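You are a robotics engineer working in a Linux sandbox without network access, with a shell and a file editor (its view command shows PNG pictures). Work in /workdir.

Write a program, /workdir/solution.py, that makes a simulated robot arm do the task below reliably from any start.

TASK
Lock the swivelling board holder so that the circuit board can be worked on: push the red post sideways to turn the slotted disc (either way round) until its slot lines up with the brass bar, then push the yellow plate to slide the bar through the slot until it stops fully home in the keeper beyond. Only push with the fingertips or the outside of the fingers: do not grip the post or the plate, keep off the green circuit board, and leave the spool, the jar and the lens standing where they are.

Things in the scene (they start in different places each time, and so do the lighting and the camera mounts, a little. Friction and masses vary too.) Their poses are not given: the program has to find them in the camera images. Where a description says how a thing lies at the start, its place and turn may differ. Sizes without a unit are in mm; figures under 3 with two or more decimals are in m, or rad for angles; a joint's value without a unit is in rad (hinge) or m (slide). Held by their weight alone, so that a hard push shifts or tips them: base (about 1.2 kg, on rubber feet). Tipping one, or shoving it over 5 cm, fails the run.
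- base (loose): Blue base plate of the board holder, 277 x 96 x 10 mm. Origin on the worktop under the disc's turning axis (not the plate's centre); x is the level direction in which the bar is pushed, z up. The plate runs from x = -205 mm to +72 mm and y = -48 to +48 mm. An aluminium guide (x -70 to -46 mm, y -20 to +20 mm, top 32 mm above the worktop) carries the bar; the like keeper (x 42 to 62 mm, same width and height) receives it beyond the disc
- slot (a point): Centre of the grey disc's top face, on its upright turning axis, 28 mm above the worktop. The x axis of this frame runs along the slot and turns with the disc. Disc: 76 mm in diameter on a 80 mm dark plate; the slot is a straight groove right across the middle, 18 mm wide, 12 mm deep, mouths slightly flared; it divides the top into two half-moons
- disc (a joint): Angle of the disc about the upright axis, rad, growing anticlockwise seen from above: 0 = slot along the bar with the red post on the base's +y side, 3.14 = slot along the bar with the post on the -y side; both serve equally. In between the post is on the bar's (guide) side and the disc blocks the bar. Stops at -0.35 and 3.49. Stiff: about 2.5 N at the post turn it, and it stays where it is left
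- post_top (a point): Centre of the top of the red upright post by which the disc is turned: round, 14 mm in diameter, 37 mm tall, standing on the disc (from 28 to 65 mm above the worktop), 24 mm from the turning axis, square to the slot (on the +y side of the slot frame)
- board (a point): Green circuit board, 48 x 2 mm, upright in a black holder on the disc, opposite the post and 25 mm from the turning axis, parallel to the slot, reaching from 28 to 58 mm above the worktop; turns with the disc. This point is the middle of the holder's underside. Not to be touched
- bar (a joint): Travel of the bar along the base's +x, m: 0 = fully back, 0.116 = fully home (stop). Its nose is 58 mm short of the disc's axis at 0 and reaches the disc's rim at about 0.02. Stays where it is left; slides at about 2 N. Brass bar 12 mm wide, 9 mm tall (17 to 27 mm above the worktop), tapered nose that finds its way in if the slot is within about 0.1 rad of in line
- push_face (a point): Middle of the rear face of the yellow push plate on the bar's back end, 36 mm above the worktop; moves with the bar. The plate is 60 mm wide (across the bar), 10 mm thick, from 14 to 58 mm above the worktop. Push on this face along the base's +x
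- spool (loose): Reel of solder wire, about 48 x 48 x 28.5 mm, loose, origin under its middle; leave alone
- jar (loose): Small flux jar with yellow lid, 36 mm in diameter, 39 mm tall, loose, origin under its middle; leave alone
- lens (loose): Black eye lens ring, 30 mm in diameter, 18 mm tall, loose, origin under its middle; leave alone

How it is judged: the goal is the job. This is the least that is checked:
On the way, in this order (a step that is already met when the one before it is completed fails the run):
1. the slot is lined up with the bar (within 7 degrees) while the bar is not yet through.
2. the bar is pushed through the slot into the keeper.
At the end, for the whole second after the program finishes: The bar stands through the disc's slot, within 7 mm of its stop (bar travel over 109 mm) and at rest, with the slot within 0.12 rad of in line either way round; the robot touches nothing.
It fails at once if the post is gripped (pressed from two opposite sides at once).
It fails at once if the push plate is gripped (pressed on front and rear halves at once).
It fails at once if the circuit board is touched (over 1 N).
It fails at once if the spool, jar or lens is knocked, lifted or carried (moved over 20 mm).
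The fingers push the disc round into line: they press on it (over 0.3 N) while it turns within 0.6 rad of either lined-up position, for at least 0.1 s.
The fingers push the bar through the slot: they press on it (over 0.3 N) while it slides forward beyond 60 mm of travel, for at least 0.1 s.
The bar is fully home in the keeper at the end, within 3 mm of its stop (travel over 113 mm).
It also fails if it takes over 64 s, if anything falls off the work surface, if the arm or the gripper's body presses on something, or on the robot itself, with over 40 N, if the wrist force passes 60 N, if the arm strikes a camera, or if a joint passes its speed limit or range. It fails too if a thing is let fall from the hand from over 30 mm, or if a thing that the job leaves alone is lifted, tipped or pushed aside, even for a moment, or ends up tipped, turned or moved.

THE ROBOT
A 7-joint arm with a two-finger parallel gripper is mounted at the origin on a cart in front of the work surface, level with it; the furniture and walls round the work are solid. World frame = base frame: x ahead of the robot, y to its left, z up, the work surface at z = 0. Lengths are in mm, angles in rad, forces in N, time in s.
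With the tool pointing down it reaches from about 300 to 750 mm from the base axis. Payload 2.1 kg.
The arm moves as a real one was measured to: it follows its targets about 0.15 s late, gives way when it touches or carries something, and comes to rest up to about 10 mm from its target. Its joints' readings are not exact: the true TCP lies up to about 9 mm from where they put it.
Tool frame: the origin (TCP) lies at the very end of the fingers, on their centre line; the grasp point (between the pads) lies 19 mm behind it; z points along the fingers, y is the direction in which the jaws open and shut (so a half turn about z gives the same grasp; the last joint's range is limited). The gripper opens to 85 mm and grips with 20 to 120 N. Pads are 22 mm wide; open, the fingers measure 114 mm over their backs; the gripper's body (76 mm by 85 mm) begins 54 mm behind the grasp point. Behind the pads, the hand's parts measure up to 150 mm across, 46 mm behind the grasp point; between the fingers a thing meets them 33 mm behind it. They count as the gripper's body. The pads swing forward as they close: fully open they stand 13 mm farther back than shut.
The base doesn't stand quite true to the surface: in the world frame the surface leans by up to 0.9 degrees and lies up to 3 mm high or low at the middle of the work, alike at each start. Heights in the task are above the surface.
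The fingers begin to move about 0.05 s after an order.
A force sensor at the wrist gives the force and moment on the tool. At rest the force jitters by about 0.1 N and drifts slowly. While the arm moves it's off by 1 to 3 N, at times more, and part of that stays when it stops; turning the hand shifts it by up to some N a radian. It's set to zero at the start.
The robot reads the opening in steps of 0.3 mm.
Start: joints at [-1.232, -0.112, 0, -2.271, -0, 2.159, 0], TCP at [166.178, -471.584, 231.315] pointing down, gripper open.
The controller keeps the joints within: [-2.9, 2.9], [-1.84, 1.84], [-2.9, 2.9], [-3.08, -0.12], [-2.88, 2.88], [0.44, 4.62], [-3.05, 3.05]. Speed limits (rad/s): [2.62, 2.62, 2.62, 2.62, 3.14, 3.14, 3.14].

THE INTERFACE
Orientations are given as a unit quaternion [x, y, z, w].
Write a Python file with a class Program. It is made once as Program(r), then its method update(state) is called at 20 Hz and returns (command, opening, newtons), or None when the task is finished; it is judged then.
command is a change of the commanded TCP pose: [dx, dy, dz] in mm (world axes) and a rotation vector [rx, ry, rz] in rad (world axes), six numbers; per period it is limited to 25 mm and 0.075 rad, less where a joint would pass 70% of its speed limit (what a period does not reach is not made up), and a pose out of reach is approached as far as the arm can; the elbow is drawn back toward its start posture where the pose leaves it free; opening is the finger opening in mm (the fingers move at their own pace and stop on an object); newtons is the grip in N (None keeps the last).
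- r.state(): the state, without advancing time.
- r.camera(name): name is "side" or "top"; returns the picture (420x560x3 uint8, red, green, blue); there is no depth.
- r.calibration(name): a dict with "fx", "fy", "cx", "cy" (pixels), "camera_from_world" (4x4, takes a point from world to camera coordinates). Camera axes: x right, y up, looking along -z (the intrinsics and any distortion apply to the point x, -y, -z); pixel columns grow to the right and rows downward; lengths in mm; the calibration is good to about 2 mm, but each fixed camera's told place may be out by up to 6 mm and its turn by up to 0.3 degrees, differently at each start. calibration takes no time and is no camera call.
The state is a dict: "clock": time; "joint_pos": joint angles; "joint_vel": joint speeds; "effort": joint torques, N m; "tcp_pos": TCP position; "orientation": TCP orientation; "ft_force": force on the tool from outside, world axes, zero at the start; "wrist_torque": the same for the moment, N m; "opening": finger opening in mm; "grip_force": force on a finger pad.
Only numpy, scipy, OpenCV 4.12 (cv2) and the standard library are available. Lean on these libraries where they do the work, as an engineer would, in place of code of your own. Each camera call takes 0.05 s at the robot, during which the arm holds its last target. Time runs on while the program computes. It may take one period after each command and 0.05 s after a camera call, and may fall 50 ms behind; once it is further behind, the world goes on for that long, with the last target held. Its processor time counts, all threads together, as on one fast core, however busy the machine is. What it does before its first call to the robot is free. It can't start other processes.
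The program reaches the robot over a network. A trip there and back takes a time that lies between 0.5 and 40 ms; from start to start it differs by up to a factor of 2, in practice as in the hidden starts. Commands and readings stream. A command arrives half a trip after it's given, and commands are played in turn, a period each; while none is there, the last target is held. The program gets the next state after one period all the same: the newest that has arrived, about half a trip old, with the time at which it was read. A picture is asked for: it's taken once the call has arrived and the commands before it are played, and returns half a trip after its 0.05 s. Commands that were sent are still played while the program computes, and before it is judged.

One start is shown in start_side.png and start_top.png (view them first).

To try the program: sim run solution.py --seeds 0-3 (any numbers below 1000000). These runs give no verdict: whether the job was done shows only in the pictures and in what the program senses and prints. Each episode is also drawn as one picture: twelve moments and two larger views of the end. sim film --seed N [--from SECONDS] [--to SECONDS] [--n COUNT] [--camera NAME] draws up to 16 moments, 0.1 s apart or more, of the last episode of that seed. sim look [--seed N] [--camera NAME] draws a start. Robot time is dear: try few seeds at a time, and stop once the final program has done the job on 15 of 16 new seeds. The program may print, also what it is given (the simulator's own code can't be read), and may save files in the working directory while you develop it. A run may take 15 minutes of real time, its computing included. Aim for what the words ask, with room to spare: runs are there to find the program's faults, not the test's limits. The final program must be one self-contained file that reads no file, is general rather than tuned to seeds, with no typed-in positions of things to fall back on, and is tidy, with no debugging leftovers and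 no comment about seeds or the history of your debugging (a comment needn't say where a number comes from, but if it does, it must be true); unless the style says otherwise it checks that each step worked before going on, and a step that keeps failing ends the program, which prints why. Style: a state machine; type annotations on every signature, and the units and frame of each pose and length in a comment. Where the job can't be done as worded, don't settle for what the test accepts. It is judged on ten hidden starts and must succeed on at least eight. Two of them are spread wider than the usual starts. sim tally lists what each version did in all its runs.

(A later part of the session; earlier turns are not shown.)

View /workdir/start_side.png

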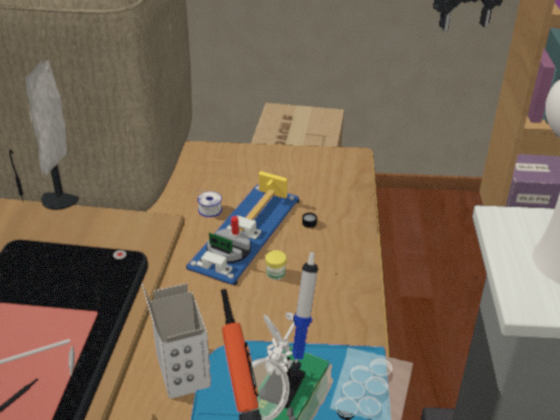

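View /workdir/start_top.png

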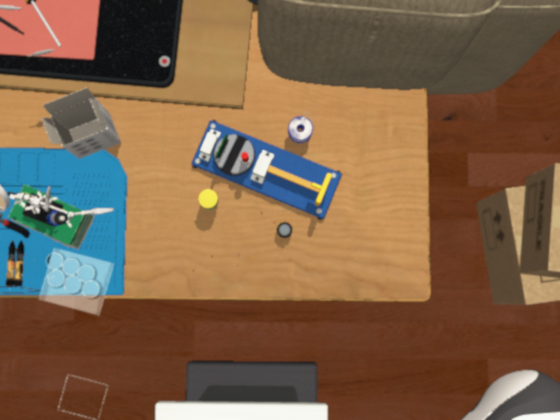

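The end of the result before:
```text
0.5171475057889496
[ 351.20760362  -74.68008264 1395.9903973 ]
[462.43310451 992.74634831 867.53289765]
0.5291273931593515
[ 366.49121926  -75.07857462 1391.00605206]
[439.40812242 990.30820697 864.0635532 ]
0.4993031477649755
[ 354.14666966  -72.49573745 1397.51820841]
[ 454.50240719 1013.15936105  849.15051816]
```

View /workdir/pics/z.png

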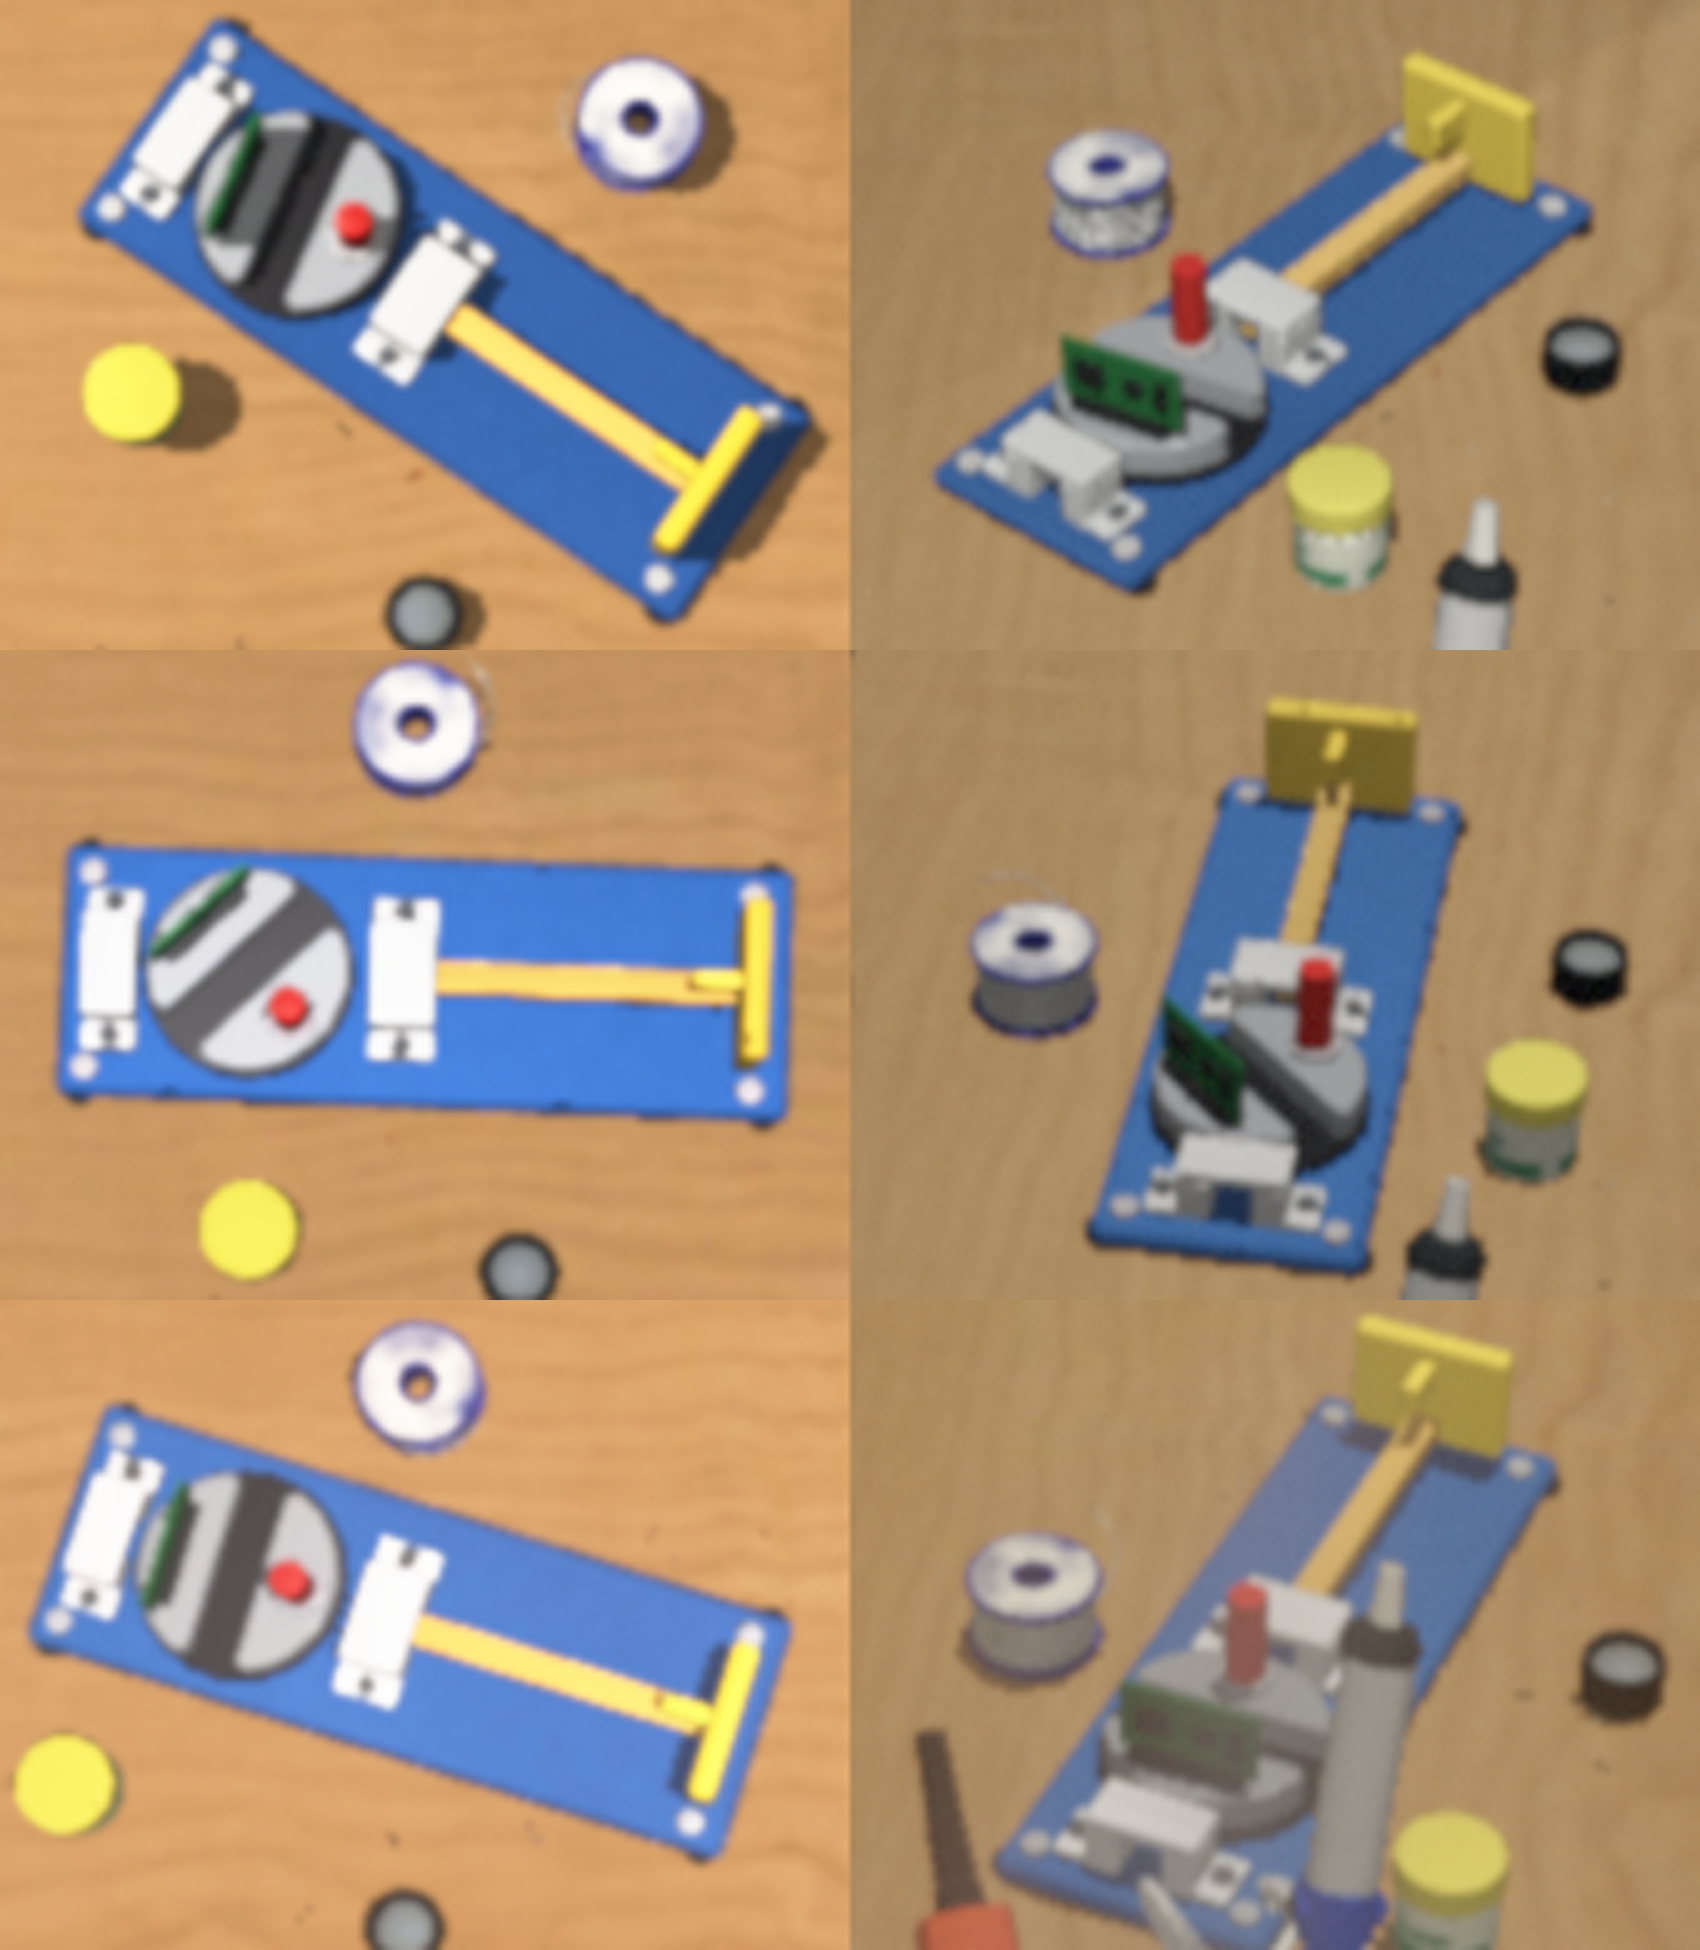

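```bash
cd /workdir; cat > per.py <<'E'
import cv2, numpy as np
from scipy.optimize import least_squares
from scipy.ndimage import map_coordinates
class Cam:
    def __init__(s,c):
        K=np.array([[c['fx'],0,c['cx']],[0,c['fy'],c['cy']],[0,0,1.]])
        s.P=K@np.diag([1,-1,-1.])@np.asarray(c['camera_from_world'])[:3]
        s.C=np.linalg.inv(c['camera_from_world'])[:3,3]
    def proj(s,p):
        h=np.asarray(p)@s.P[:,:3].T+s.P[:,3]; return h[...,:2]/h[...,2:]
    def back(s,uv,z):
        H=np.c_[s.P[:,:2],s.P[:,2]*z+s.P[:,3]]
        uv=np.asarray(uv,float)
        h=np.concatenate([uv,np.ones(uv.shape[:-1]+(1,))],-1)@np.linalg.inv(H).T
        return h[...,:2]/h[...,2:]
def toW(pose,p):
    p=np.asarray(p,float);c,s=np.cos(pose[2]),np.sin(pose[2])
    return np.stack([pose[0]+c*p[...,0]-s*p[...,1],pose[1]+s*p[...,0]+c*p[...,1],p[...,2]],-1)
def samp(img,cam,pose,x,y,z):
    x,y=np.broadcast_arrays(x,y)
    uv=cam.proj(toW(pose,np.stack([x,y,np.full(x.shape,z)],-1))).astype(np.float32)
    return cv2.remap(img,uv[...,0],uv[...,1],cv2.INTER_CUBIC)
def coarse(img,cam):
    hsv=cv2.cvtColor(img,cv2.COLOR_RGB2HSV)
    m=cv2.inRange(hsv,(104,80,50),(122,255,255))
    m=cv2.morphologyEx(m,cv2.MORPH_CLOSE,np.ones((3,3),np.uint8))
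    best=None
    for c in cv2.findContours(m,cv2.RETR_EXTERNAL,cv2.CHAIN_APPROX_NONE)[0]:
        if len(c)<100: continue
        w=cam.back(c[:,0],10).astype(np.float32)
        ctr,(a,b),ang=cv2.minAreaRect(w)
        if a<b: a,b,ang=b,a,ang+90
        e=abs(a-277)+abs(b-96)
        if best is None or e<best[0]: best=(e,ctr,np.radians(ang),a,b)
    e,ctr,ang,a,b=best
    r=img.astype(np.float32); 
    sc=[]
    for t in (ang,ang+np.pi):
        pose=np.array([ctr[0]+66.5*np.cos(t),ctr[1]+66.5*np.sin(t),t])
        v=samp(r,cam,pose,np.arange(-30,30.)[:,None],np.arange(-30,30.)[None],28)
        sc.append(((v[...,2]-v[...,0]).mean(),pose))
    return min(sc,key=lambda s:s[0])[1],(a,b)
if __name__=='__main__':
    import pickle
    out=[]
    for i in range(12):
        d=pickle.load(open(f'data/seed{i}.pkl','rb'));cam=Cam(d['top_cal']);img=d['top'][0]
        pose,ab=coarse(img,cam)
        hsv=cv2.cvtColor(img,cv2.COLOR_RGB2HSV)
        f=lambda x,y,z:samp(hsv,cam,pose,np.array([[x]]),np.array([[y]]),z)[0,0]
        print(i,pose.round(2),np.round(ab,1),'blue',f(-130,30,10),'plate',f(-191,15,58),'bar',f(-120,0,27),'wood',f(-100,60,0),'mat',hsv[270,112-100], 'sofa',cam.back([330,85],0).round())
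        out.append(samp(img,cam,pose,np.arange(-220,85,.5)[None],np.arange(60,-60,-.5)[:,None],28)[...,::-1])
    cv2.imwrite('pics/r.png',np.vstack([np.hstack(out[i:i+3]) for i in range(0,12,3)]))
E
python3 per.py
```

View /workdir/pics/r.png

```text
0 [562.09 109.09   1.22] [273.3  96. ] blue [107 167 188] plate [ 27 177 249] bar [ 19 157 241] wood [ 16 141 201] mat [ 98 195 184] sofa [ 730. -177.]
1 [ 5.6922e+02 -1.3601e+02  3.9000e-01] [274.5  95.8] blue [108 170 210] plate [109 173 201] bar [ 24 139 250] wood [ 16 129 199] mat [165  24  86] sofa [ 771. -156.]
2 [592.53 -16.31   0.94] [274.7  95.9] blue [108 171 184] plate [ 80  53 101] bar [ 26 134 254] wood [ 16 135 215] mat [172  51 109] sofa [ 754. -177.]
3 [549.34 -10.26   1.52] [274.4  95.8] blue [108 175 220] plate [ 14 135 232] bar [ 24 139 252] wood [ 15 129 204] mat [ 12 150 206] sofa [ 750. -173.]
4 [620.91 -60.5    0.8 ] [273.   95.2] blue [106 170 229] plate [ 29 174 239] bar [ 29 131 243] wood [ 18 122 232] mat [102 205 187] sofa [ 769. -186.]
5 [531.12 -17.29   1.09] [273.1  95.8] blue [108 172 225] plate [ 28 138 231] bar [ 31 121 243] wood [ 16 135 228] mat [104 171 131] sofa [ 762. -179.]
6 [561.89  31.19   0.92] [273.7  94.3] blue [110 151 188] plate [ 12  89 144] bar [ 29 122 228] wood [ 15 126 200] mat [ 20 142 129] sofa [ 753. -175.]
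7 [ 6.2138e+02 -6.2260e+01  4.9000e-01] [274.3  96.2] blue [108 174 205] plate [109 167 171] bar [ 30 127 235] wood [ 16 132 197] mat [101 205 173] sofa [ 742. -196.]
8 [552.67  25.42   0.97] [273.6  95. ] blue [107 169 205] plate [ 31 166 245] bar [ 29 135 245] wood [ 16 142 230] mat [105  38  68] sofa [ 764. -189.]
9 [595.4    1.84   1.67] [273.8  95.8] blue [108 176 222] plate [108 178 215] bar [ 28 132 247] wood [ 16 134 220] mat [ 15  73 184] sofa [ 767. -152.]
10 [524.76 118.01   1.24] [273.4  95. ] blue [109 146 212] plate [ 30 151 255] bar [ 26 126 254] wood [ 15 125 222] mat [100 195 207] sofa [ 753. -199.]
11 [555.68  18.45   0.8 ] [273.9  96.2] blue [108 172 184] plate [107 174 115] bar [ 21 152 240] wood [ 16 134 194] mat [120   4  67] sofa [ 773. -165.]
```

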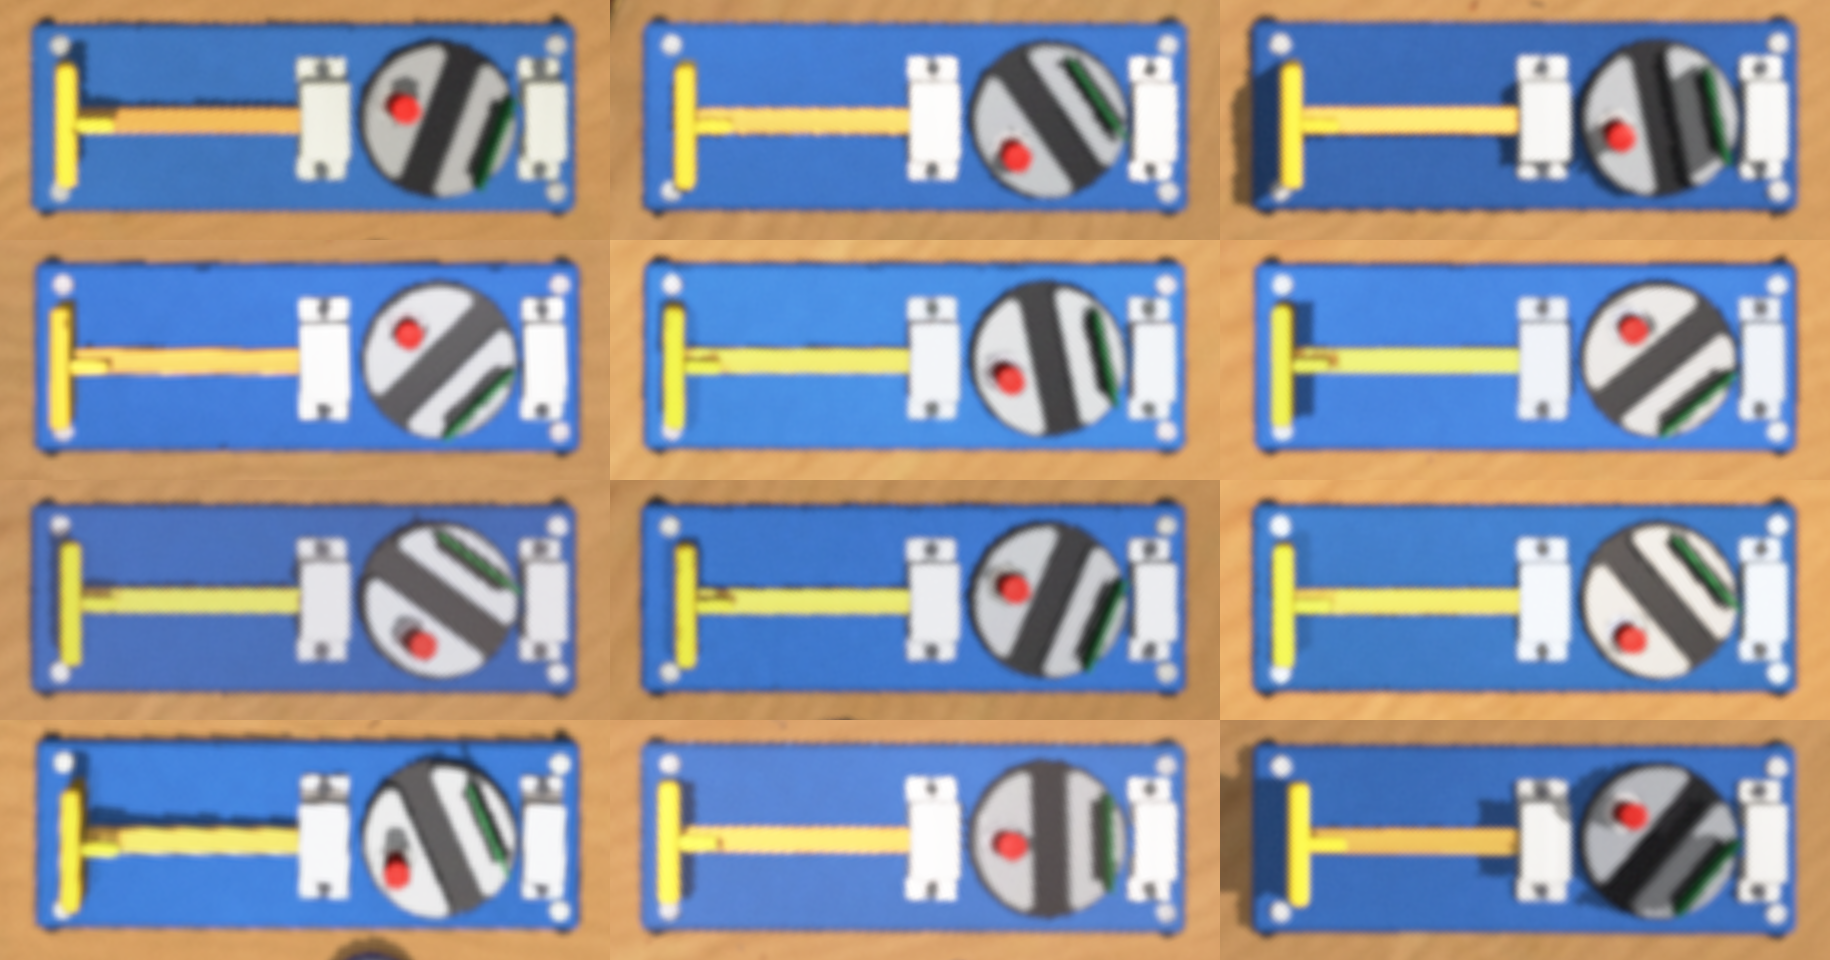

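```bash
cd /workdir; (sed '/^if __name__/,$d' per.py; cat <<'E'
import pickle
from scipy.spatial.transform import Rotation as R
class Program:
    def __init__(s,r):
        s.r=r; s.log=[]; s.pics=[]; s.g=s.run(); s.st=r.state(); s.p=s.st['tcp_pos'].copy(); s.R=R.from_quat(s.st['orientation']); s.tag=''
    def snap(s,tag):
        s.pics.append((tag,s.r.camera('top'),s.r.camera('side'),s.st))
    def go(s,p,Rt,v=300,w=1.0,wait=10,stop=None):
        p0,R0=s.p.copy(),s.R; rv=(Rt*R0.inv()).as_rotvec()
        if stop: n=int(np.linalg.norm(p-p0)/v/.05)
        else: n=int(np.ceil(max(np.linalg.norm(p-p0)/v,np.linalg.norm(rv)/w)*1.5/.05))+1
        f0=s.st['ft_force'].copy()
        for k in range(1,n+1):
            t=k/n
            if not stop: t=t*t*(3-2*t)
            elif np.linalg.norm(s.st['ft_force']-f0)>stop: break
            q=p0+(p-p0)*t; Q=R.from_rotvec(rv*t)*R0
            c=np.r_[q-s.p,(Q*s.R.inv()).as_rotvec()]; s.p,s.R=q,Q
            yield c
        for k in range(wait): yield np.zeros(6)
    def run(s):
        s.cal={n:s.r.calibration(n) for n in('top','side')}
        s.snap('start'); pose,_=coarse(s.pics[0][1],Cam(s.cal['top'])); s.pose=pose
        down=lambda yaw:R.from_euler('z',yaw)*R.from_euler('x',np.pi)
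        Rd=down(pose[2]-np.pi/2)
        W=lambda *p:toW(pose,p)
        s.tag='a'; yield from s.go(W(-125,0,130),Rd); s.snap('high')
        s.tag='b'; yield from s.go(W(-125,0,70),Rd,v=150); s.snap('low')
        ax=np.array([np.cos(pose[2]-np.pi/2),np.sin(pose[2]-np.pi/2),0])
        s.tag='t'; yield from s.go(W(-125,0,70),R.from_rotvec(ax*.55)*Rd,v=150); s.snap('tilt')
        yield from s.go(W(-125,0,70),down(pose[2]),v=150,w=1.2); s.snap('turn')
        s.tag='z'; yield from s.go(W(-125,0,15),down(pose[2]),v=20,stop=5); s.snap('touch')
        s.tag='u'; yield from s.go(W(-125,0,90),down(pose[2]),v=150)
        s.tag='r'; yield from s.go(W(0,0,110)+[-60,-150,0],down(pose[2]),v=250); s.snap('away')
        pickle.dump((s.log,s.pics,s.cal,pose),open('/workdir/data/ex.pkl','wb'))
    def update(s,st):
        s.st=st
        s.log.append((s.tag,st,s.p.copy(),s.R.as_quat()))
        c=next(s.g,None)
        return None if c is None else (c,0,20)
E
) > ex.py; sim run ex.py --seeds 2
cat > an.py <<'E'
import pickle,numpy as np,cv2
from per import *
from scipy.spatial.transform import Rotation as R
np.set_printoptions(precision=1,suppress=True,linewidth=200)
log,pics,cal,pose=pickle.load(open('data/ex.pkl','rb'))
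for i,(t,st,p,q) in enumerate(log):
    if i%3==0 or t=='z': print(t,'%.2f'%st['clock'],p,st['tcp_pos']-p,st['ft_force'],np.degrees((R.from_quat(st['orientation'])*R.from_quat(q).inv()).as_rotvec()),st['opening'])
rows=[]
for tag,a,b,st in pics[1:]:
    o=[]
    for n,im in(('top',a),('side',b)):
        uv=Cam(cal[n]).proj(st['tcp_pos']); 
        c=cv2.getRectSubPix(im,(140,140),tuple(map(float,uv-(0,20 if n=='side' else 0)))); c=cv2.resize(c,None,fx=3,fy=3,interpolation=cv2.INTER_CUBIC)
        cv2.circle(c,(210,270 if n=='side' else 210),2,(255,0,255),-1); o.append(c[...,::-1])
    rows.append(np.hstack(o))
cv2.imwrite('pics/e.png',np.vstack([np.hstack(rows[i:i+2]) for i in(0,2,4)]))
E
python3 an.py
```

View /workdir/pics/e.png

```text
seed 2: ran (15.52 s)
  peaks (forces smoothed over 0.04 s; joint_speed as a share of its limit): {'wrist_N': 11.01, 'joint_speed': 0.55}
seed 2 drawn, picture: /workdir/pics/film_13_2.png
1 run
 0.00 [ 166.1 -471.1  231.2] [0. 0. 0.] [0. 0. 0.] [0. 0. 0.] 85.34
a 0.28 [ 169.4 -467.7  230.2] [-3.4 -3.4  1. ] [-0.1 -0.1  0. ] [ 0.   0.  -0.3] 75.48
a 0.42 [ 179.1 -458.1  227.4] [-11.1 -11.4   2.8] [-0.9 -0.7 -0.3] [ 0.1  0.1 -1. ] 54.06
a 0.57 [ 194.1 -443.   223.1] [-17.  -18.5   2.6] [-0.2 -0.   0.5] [ 0.6  0.4 -1.2] 30.94
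a 0.72 [ 213.7 -423.3  217.5] [-21.  -23.4   2.1] [-0.3 -0.9  0.3] [ 1.3  0.9 -1.4] 7.140000000000001
a 0.88 [ 237.2 -399.8  210.8] [-24.9 -26.6   3.7] [ 1.3 -0.8  0.6] [ 1.6  1.4 -1.7] 0.0
a 1.02 [ 263.6 -373.3  203.2] [-27.8 -29.    5.2] [ 0.2 -0.5  0.9] [ 1.5  1.5 -2. ] 0.0
a 1.18 [ 292.2 -344.6  195. ] [-30.  -30.4   6. ] [-1.1 -0.8 -0.2] [ 1.4  1.6 -2.2] 0.0
a 1.32 [ 322.1 -314.6  186.4] [-31.5 -31.1   6.5] [-0.3 -1.3 -1.2] [ 1.2  1.6 -2.4] 0.0
a 1.48 [ 352.6 -284.   177.7] [-32.9 -30.9   7.5] [ 1.1  0.1 -2.1] [ 0.9  1.6 -2.4] 0.0
a 1.62 [ 382.8 -253.7  169. ] [-35.1 -29.3  10.7] [ 0.8 -0.2 -1. ] [ 0.4  1.4 -2.4] 0.0
a 1.77 [ 411.9 -224.5  160.6] [-36.5 -27.4  12.9] [ 0.4 -0.2 -0.2] [-0.2  1.1 -2.3] 0.0
a 1.93 [ 439.2 -197.1  152.8] [-37.  -23.9  11.5] [-1.8 -0.1  0.2] [-0.2  0.7 -2.3] 0.0
a 2.08 [ 463.7 -172.6  145.8] [-34.2 -19.9  11.1] [ 1.1  0.3 -1.1] [ 0.3  0.3 -2.3] 0.0
a 2.23 [ 484.7 -151.5  139.8] [-30.6 -16.3  10.5] [ 0.2  1.6 -0.8] [ 0.5  0.1 -2.1] 0.0
a 2.38 [ 501.4 -134.8  135. ] [-26.4 -12.5   8.9] [-0.5  0.6 -0.1] [ 0.6  0.2 -1.7] 0.0
a 2.52 [ 512.9 -123.2  131.7] [-20.9  -7.5   6.8] [0.2 0.  0.4] [ 0.7  0.3 -1.1] 0.0
a 2.67 [ 518.4 -117.6  130.1] [-13.7  -0.9   4.3] [-0.2  0.9 -0.6] [ 0.8  0.3 -0.4] 0.0
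a 2.83 [ 518.8 -117.3  130. ] [-7.   4.3  2. ] [-0.2  0.6 -0.7] [0.9 0.4 0.2] 0.0
a 2.98 [ 518.8 -117.3  130. ] [-5.5  3.3  1.1] [ 0.2  0.1 -0.2] [0.8 0.4 0.2] 0.0
a 3.12 [ 518.8 -117.3  130. ] [-5.6  1.9  1.1] [ 0.1  0.  -0.1] [0.7 0.4 0.1] 0.0
b 3.40 [ 518.8 -117.3  129.1] [-5.4  2.   1.7] [0.2 0.1 0. ] [0.5 0.5 0.2] 0.0
b 3.55 [ 518.8 -117.3  118.1] [-5.5  1.8 12.4] [0.3 0.2 0.4] [0.5 0.5 0.1] 0.0
b 3.70 [ 518.8 -117.3  100. ] [-6.3  2.1 24.7] [ 0.2 -0.4  1.2] [0.7 0.8 0.1] 0.0
b 3.85 [ 518.8 -117.3   81.9] [-7.   2.9 24.9] [-0.5  0.3  1.7] [1.  1.  0.2] 0.0
b 4.00 [ 518.8 -117.3   70.9] [-7.1  3.  14.4] [ 0.6  1.2 -0.7] [1.2 1.1 0.3] 0.0
b 4.15 [ 518.8 -117.3   70. ] [-6.2  3.   1. ] [-0.5  0.3 -0.8] [1.3 1.1 0.3] 0.0
b 4.30 [ 518.8 -117.3   70. ] [-5.2  2.8 -1.4] [ 0.6  0.3 -0.1] [1.1 0.9 0.3] 0.0
b 4.45 [ 518.8 -117.3   70. ] [-4.5  2.5 -1.2] [0.4 0.5 0.2] [1.  0.9 0.4] 0.0
t 4.73 [ 518.8 -117.3   70. ] [-4.6  1.8 -1.5] [0.4 0.3 0.3] [0.5 1.1 0.4] 0.0
t 4.88 [ 518.8 -117.3   70. ] [-4.1  1.1 -1.4] [0.6 0.4 0.3] [-2.5  3.2  0.4] 0.0
t 5.03 [ 518.8 -117.3   70. ] [-1.2  1.  -1.5] [ 0.3  1.6 -0.3] [-6.2  5.8 -0.1] 0.0
t 5.18 [ 518.8 -117.3   70. ] [-1.  -1.2 -4.7] [ 0.5  0.  -0.6] [-7.5  7.4 -0.4] 0.0
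t 5.33 [ 518.8 -117.3   70. ] [-3.2 -4.1 -6.5] [ 0.1  0.1 -0.7] [-6.9  7.5 -0.4] 0.0
t 5.48 [ 518.8 -117.3   70. ] [-4.4 -7.1 -5.4] [-0.8  0.1 -0.3] [-5.5  5.5 -0.6] 0.0
t 5.63 [ 518.8 -117.3   70. ] [-5.4 -8.7 -3.9] [-0.9 -0.2 -0.1] [-3.1  2.5 -0.8] 0.0
t 5.78 [ 518.8 -117.3   70. ] [-4.6 -6.9 -2.4] [-0.3 -0.3  0.5] [-1.7  1.1 -0.6] 0.0
t 5.93 [ 518.8 -117.3   70. ] [-3.4 -4.  -1.8] [-0.2 -0.1  0. ] [-1.5  0.8 -0.4] 0.0
t 6.08 [ 518.8 -117.3   70. ] [-3.2 -3.7 -1.7] [-0.2  0.   0.1] [-1.4  0.8 -0.4] 0.0
t 6.37 [ 518.8 -117.3   70. ] [-3.  -3.5 -1.7] [0.  0.3 0.2] [-0.9  0.7 -1.6] 0.0
t 6.52 [ 518.8 -117.3   70. ] [-2.8 -2.9 -1.4] [-0.2 -0.4 -0. ] [ 0.3  0.6 -4.4] 0.0
t 6.67 [ 518.8 -117.3   70. ] [-0.8 -1.3  0.3] [-0.7 -0.4 -0.6] [ 1.8  0.2 -7.4] 0.0
t 6.82 [ 518.8 -117.3   70. ] [ 0.3 -0.5  2.2] [1.2 0.5 0.6] [ 2.7  0.1 -9.7] 0.0
t 6.97 [ 518.8 -117.3   70. ] [0.6 0.2 3.6] [ 0.  -0.1  0.2] [  3.4   0.1 -11.4] 0.0
t 7.12 [ 518.8 -117.3   70. ] [1.  1.1 4. ] [1.  0.5 0.5] [  3.9   0.1 -12.7] 0.0
t 7.27 [ 518.8 -117.3   70. ] [1.4 2.  3.8] [-0.  -0.6  1.3] [  4.3  -0.  -13.4] 0.0
t 7.42 [ 518.8 -117.3   70. ] [1.8 3.  3.4] [ 0.1 -0.3  0.1] [  4.5  -0.1 -13.7] 0.0
t 7.57 [ 518.8 -117.3   70. ] [2.  3.9 3. ] [0.3 0.5 0.8] [  4.5  -0.3 -13.4] 0.0
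t 7.72 [ 518.8 -117.3   70. ] [1.7 4.9 2.1] [-0.3  0.4 -0.5] [  4.5  -0.2 -12.7] 0.0
t 7.87 [ 518.8 -117.3   70. ] [0.7 5.7 0.7] [-1.3  0.5  0.2] [  4.3   0.  -11.4] 0.0
t 8.02 [ 518.8 -117.3   70. ] [-0.4  6.  -0.7] [-0.4  0.8  0.7] [ 4.   0.5 -9.7] 0.0
t 8.17 [ 518.8 -117.3   70. ] [-1.2  5.8 -1.7] [-0.2  0.2  0.1] [ 3.4  1.  -7.6] 0.0
t 8.32 [ 518.8 -117.3   70. ] [-0.8  5.1 -2.1] [-0.5  1.1 -0. ] [ 2.5  1.1 -4.9] 0.0
t 8.47 [ 518.8 -117.3   70. ] [-0.   4.3 -2.3] [0.2 0.5 0.1] [ 1.5  1.1 -2.4] 0.0
t 8.62 [ 518.8 -117.3   70. ] [-0.   3.4 -2.7] [-0.7  0.5 -0.4] [ 1.3  1.1 -1.5] 0.0
t 8.77 [ 518.8 -117.3   70. ] [-0.2  2.5 -2.9] [-0.6  0.6 -0.3] [ 1.1  1.1 -1.2] 0.0
z 9.05 [ 518.8 -117.3   69. ] [-0.2  2.  -2.2] [-0.4  0.6 -0. ] [ 0.9  1.1 -1. ] 0.0
z 9.10 [ 518.8 -117.3   68. ] [-0.2  2.  -1.3] [-0.5  0.8 -0.1] [ 0.9  1.1 -1. ] 0.0
z 9.15 [ 518.8 -117.3   67. ] [-0.2  1.9 -0.3] [-0.3  0.6 -0.1] [ 0.9  1.1 -1. ] 0.0
z 9.20 [ 518.8 -117.3   66. ] [-0.3  1.8  0.6] [-0.3  0.8 -0.2] [ 0.8  1.1 -1. ] 0.0
z 9.25 [ 518.8 -117.3   65. ] [-0.5  1.7  1.3] [-0.3  0.9 -0.1] [ 0.8  1.1 -1. ] 0.0
z 9.30 [ 518.8 -117.3   64. ] [-0.9  1.6  1.9] [-0.3  0.6  0. ] [ 0.8  1.2 -1. ] 0.0
z 9.35 [ 518.8 -117.3   63. ] [-1.3  1.5  2.3] [-0.2  0.9  0.4] [ 0.7  1.2 -1. ] 0.0
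z 9.40 [ 518.8 -117.3   62. ] [-1.8  1.5  2.8] [-0.6  0.9  0.2] [ 0.7  1.1 -1. ] 0.0
z 9.45 [ 518.8 -117.3   61. ] [-2.2  1.5  3.2] [-0.5  0.8  0.1] [ 0.6  1.1 -0.9] 0.0
z 9.50 [ 518.8 -117.3   60. ] [-2.6  1.5  3.7] [-0.6  0.4 -0.2] [ 0.6  1.1 -0.9] 0.0
z 9.55 [ 518.8 -117.3   59. ] [-2.9  1.5  4.2] [-0.4  0.7 -0.1] [ 0.6  1.1 -0.9] 0.0
z 9.60 [ 518.8 -117.3   58. ] [-3.3  1.5  4.7] [-0.5  0.3 -0.1] [ 0.5  1.1 -0.9] 0.0
z 9.65 [ 518.8 -117.3   57. ] [-3.6  1.4  5.3] [-0.3  0.4  0.3] [ 0.5  1.1 -0.9] 0.0
z 9.70 [ 518.8 -117.3   56. ] [-3.9  1.4  5.8] [-0.3  0.5  0.3] [ 0.5  1.1 -0.9] 0.0
z 9.75 [ 518.8 -117.3   55. ] [-4.1  1.4  6.2] [-0.4  0.6  0.1] [ 0.4  1.1 -0.9] 0.0
z 9.80 [ 518.8 -117.3   54. ] [-4.3  1.3  6.4] [-0.6  0.5  0. ] [ 0.4  1.1 -0.9] 0.0
z 9.85 [ 518.8 -117.3   53. ] [-4.4  1.3  6.5] [-0.6  0.9  0. ] [ 0.4  1.1 -0.9] 0.0
z 9.90 [ 518.8 -117.3   52. ] [-4.5  1.3  6.5] [-0.6  0.5 -0.1] [ 0.4  1.1 -0.8] 0.0
z 9.95 [ 518.8 -117.3   51. ] [-4.5  1.2  6.4] [-0.7  0.5 -0.2] [ 0.3  1.1 -0.8] 0.0
z 10.00 [ 518.8 -117.3   50. ] [-4.5  1.2  6.3] [-0.9  0.8  0.5] [ 0.3  1.1 -0.8] 0.0
z 10.05 [ 518.8 -117.3   49. ] [-4.5  1.1  6.1] [-0.5  0.8  0.5] [ 0.3  1.1 -0.8] 0.0
z 10.10 [ 518.8 -117.3   48. ] [-4.5  1.1  6. ] [-0.3  0.5 -0.2] [ 0.3  1.1 -0.8] 0.0
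z 10.15 [ 518.8 -117.3   47. ] [-4.5  1.1  6. ] [-0.6  0.7 -0.3] [ 0.3  1.1 -0.8] 0.0
z 10.20 [ 518.8 -117.3   46. ] [-4.5  1.   6. ] [-0.8  0.4  0. ] [ 0.3  1.1 -0.8] 0.0
z 10.25 [ 518.8 -117.3   45. ] [-4.5  1.   6. ] [-0.6  0.2  0. ] [ 0.3  1.1 -0.8] 0.0
z 10.30 [ 518.8 -117.3   44. ] [-4.5  0.9  6. ] [-0.3  0.5 -0.3] [ 0.3  1.1 -0.8] 0.0
z 10.35 [ 518.8 -117.3   43. ] [-4.5  0.9  6. ] [-0.6  0.7 -0.1] [ 0.3  1.1 -0.8] 0.0
z 10.40 [ 518.8 -117.3   42. ] [-4.5  0.9  6.1] [-0.9  0.7 -0. ] [ 0.2  1.1 -0.7] 0.0
z 10.45 [ 518.8 -117.3   41. ] [-4.5  0.8  6.1] [-0.6  0.8 -0. ] [ 0.2  1.1 -0.7] 0.0
z 10.50 [ 518.8 -117.3   40. ] [-4.5  0.8  6.1] [-0.8  0.8  0.1] [ 0.2  1.1 -0.7] 0.0
z 10.55 [ 518.8 -117.3   39. ] [-4.6  0.8  6.1] [-0.5  0.9 -0.1] [ 0.2  1.1 -0.7] 0.0
z 10.60 [ 518.8 -117.3   38. ] [-4.6  0.7  6.1] [-0.6  0.8  0. ] [ 0.2  1.1 -0.7] 0.0
z 10.65 [ 518.8 -117.3   37. ] [-4.6  0.7  6.1] [-0.2  0.9 -0.3] [ 0.2  1.1 -0.7] 0.0
z 10.70 [ 518.8 -117.3   36. ] [-4.6  0.7  6.1] [-0.2  1.4  0. ] [ 0.2  1.1 -0.7] 0.0
z 10.75 [ 518.8 -117.3   35. ] [-4.6  0.6  6.1] [-0.3  0.9 -0.1] [ 0.2  1.1 -0.7] 0.0
z 10.80 [ 518.8 -117.3   34. ] [-4.7  0.6  6.1] [-0.7  0.6  0.2] [ 0.1  1.1 -0.7] 0.0
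z 10.85 [ 518.8 -117.3   33. ] [-4.7  0.6  6.1] [-0.7  0.4  0.2] [ 0.1  1.1 -0.7] 0.0
z 10.90 [ 518.8 -117.3   32. ] [-4.7  0.6  6.1] [-0.6  0.6  0.4] [ 0.1  1.1 -0.6] 0.0
z 10.95 [ 518.8 -117.3   31. ] [-4.8  0.5  6.1] [-0.4  0.5  0.1] [ 0.1  1.1 -0.6] 0.0
z 11.00 [ 518.8 -117.3   30. ] [-4.8  0.5  6.1] [-0.5  0.6 -0. ] [ 0.1  1.1 -0.6] 0.0
z 11.05 [ 518.8 -117.3   29. ] [-4.8  0.5  6.1] [-0.6  0.9  0.5] [ 0.1  1.1 -0.6] 0.0
z 11.10 [ 518.8 -117.3   28. ] [-4.9  0.5  6.1] [-1.   0.8  0.1] [ 0.1  1.1 -0.6] 0.0
z 11.15 [ 518.8 -117.3   27. ] [-4.9  0.5  6.1] [-0.7  1.   0. ] [ 0.1  1.1 -0.6] 0.0
z 11.20 [ 518.8 -117.3   26. ] [-4.9  0.4  6.1] [-0.5  0.9  0.4] [ 0.1  1.1 -0.6] 0.0
z 11.25 [ 518.8 -117.3   25. ] [-5.   0.4  6.1] [-0.9  0.7  0.1] [ 0.1  1.1 -0.6] 0.0
z 11.30 [ 518.8 -117.3   24. ] [-5.   0.4  6.2] [-1.6  0.9  5.4] [ 0.   1.1 -0.6] -0.0
z 11.35 [ 518.8 -117.3   24. ] [-4.9  0.3  6.1] [-3.8  1.5  7.5] [ 0.   1.1 -0.6] -0.0
z 11.40 [ 518.8 -117.3   24. ] [-4.9  0.3  6. ] [-3.8  1.5  8. ] [ 0.   1.1 -0.5] -0.0
z 11.45 [ 518.8 -117.3   24. ] [-4.9  0.3  6. ] [-4.   1.3  8.3] [-0.   1.1 -0.5] -0.0
z 11.50 [ 518.8 -117.3   24. ] [-4.9  0.3  6. ] [-3.9  1.5  8.5] [-0.   1.1 -0.5] -0.0
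z 11.55 [ 518.8 -117.3   24. ] [-4.9  0.3  6. ] [-3.8  1.6  9. ] [-0.   1.1 -0.5] -0.0
z 11.60 [ 518.8 -117.3   24. ] [-4.9  0.3  6. ] [-3.8  1.6  9.2] [-0.1  1.1 -0.5] -0.0
z 11.65 [ 518.8 -117.3   24. ] [-4.9  0.3  6. ] [-3.8  1.6  9.5] [-0.1  1.1 -0.5] -0.0
z 11.70 [ 518.8 -117.3   24. ] [-4.9  0.3  6. ] [-3.7  1.7  9.6] [-0.1  1.1 -0.5] -0.0
z 11.75 [ 518.8 -117.3   24. ] [-4.9  0.3  6. ] [-3.6  1.6  9.9] [-0.1  1.1 -0.4] -0.0
z 11.80 [ 518.8 -117.3   24. ] [-4.9  0.3  5.9] [-3.7  1.7 10.2] [-0.1  1.1 -0.4] -0.0
u 12.03 [ 518.8 -117.3   27.2] [-4.9  0.3  2.7] [-3.8  1.7 10.6] [-0.1  1.1 -0.4] -0.0
u 12.18 [ 518.8 -117.3   41.1] [ -4.7   0.3 -10.8] [-3.7  1.8  4.1] [-0.1  1.1 -0.4] -0.0
u 12.32 [ 518.8 -117.3   60.3] [ -1.2  -0.8 -26.2] [-0.5  0.9 -0.9] [-0.2  0.6 -0.4] 0.0
u 12.47 [ 518.8 -117.3   78.4] [  6.2  -3.  -28.4] [-0.3 -0.3 -0.3] [-0.5 -0.7 -0.5] 0.0
u 12.62 [ 518.8 -117.3   89.2] [  7.5  -3.5 -17.3] [-0.8 -0.5  0.9] [-0.7 -1.  -0.5] 0.0
u 12.78 [ 518.8 -117.3   90. ] [ 6.5 -3.2 -2.6] [-0.1  1.4  1.1] [-0.7 -0.9 -0.5] 0.0
u 12.93 [ 518.8 -117.3   90. ] [ 5.1 -2.9 -0.5] [-1.   0.8  0.3] [-0.7 -0.7 -0.5] 0.0
u 13.07 [ 518.8 -117.3   90. ] [ 3.4 -2.7 -1.7] [-0.5  0.7 -0. ] [-0.7 -0.5 -0.5] 0.0
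r 13.22 [ 519.4 -119.4   90.9] [ 2.7 -0.6 -2.6] [-0.5  0.7 -0. ] [-0.7 -0.5 -0.5] 0.0
r 13.38 [ 525.7 -141.8  100. ] [ -3.6  20.2 -11.6] [-0.4  1.8 -1.1] [-0.7 -0.5 -0.5] 0.0
r 13.53 [ 531.9 -164.2  109.1] [ -5.9  24.7 -13.3] [-0.2  2.3 -1. ] [-1.1 -1.  -0.5] 0.0
r 13.68 [ 532.5 -166.3  110. ] [-1.4 -0.4 -0. ] [ 0.1 -1.4  0.4] [-1.3 -1.2 -0.8] 0.0
r 13.82 [ 532.5 -166.3  110. ] [-1.  -6.   3.8] [-0.7  0.   0.1] [-1.2 -1.  -0.7] 0.0
r 13.97 [ 532.5 -166.3  110. ] [-1.3 -3.2  1.3] [-0.6  1.2 -0. ] [-1.  -0.8 -0.5] 0.0
```

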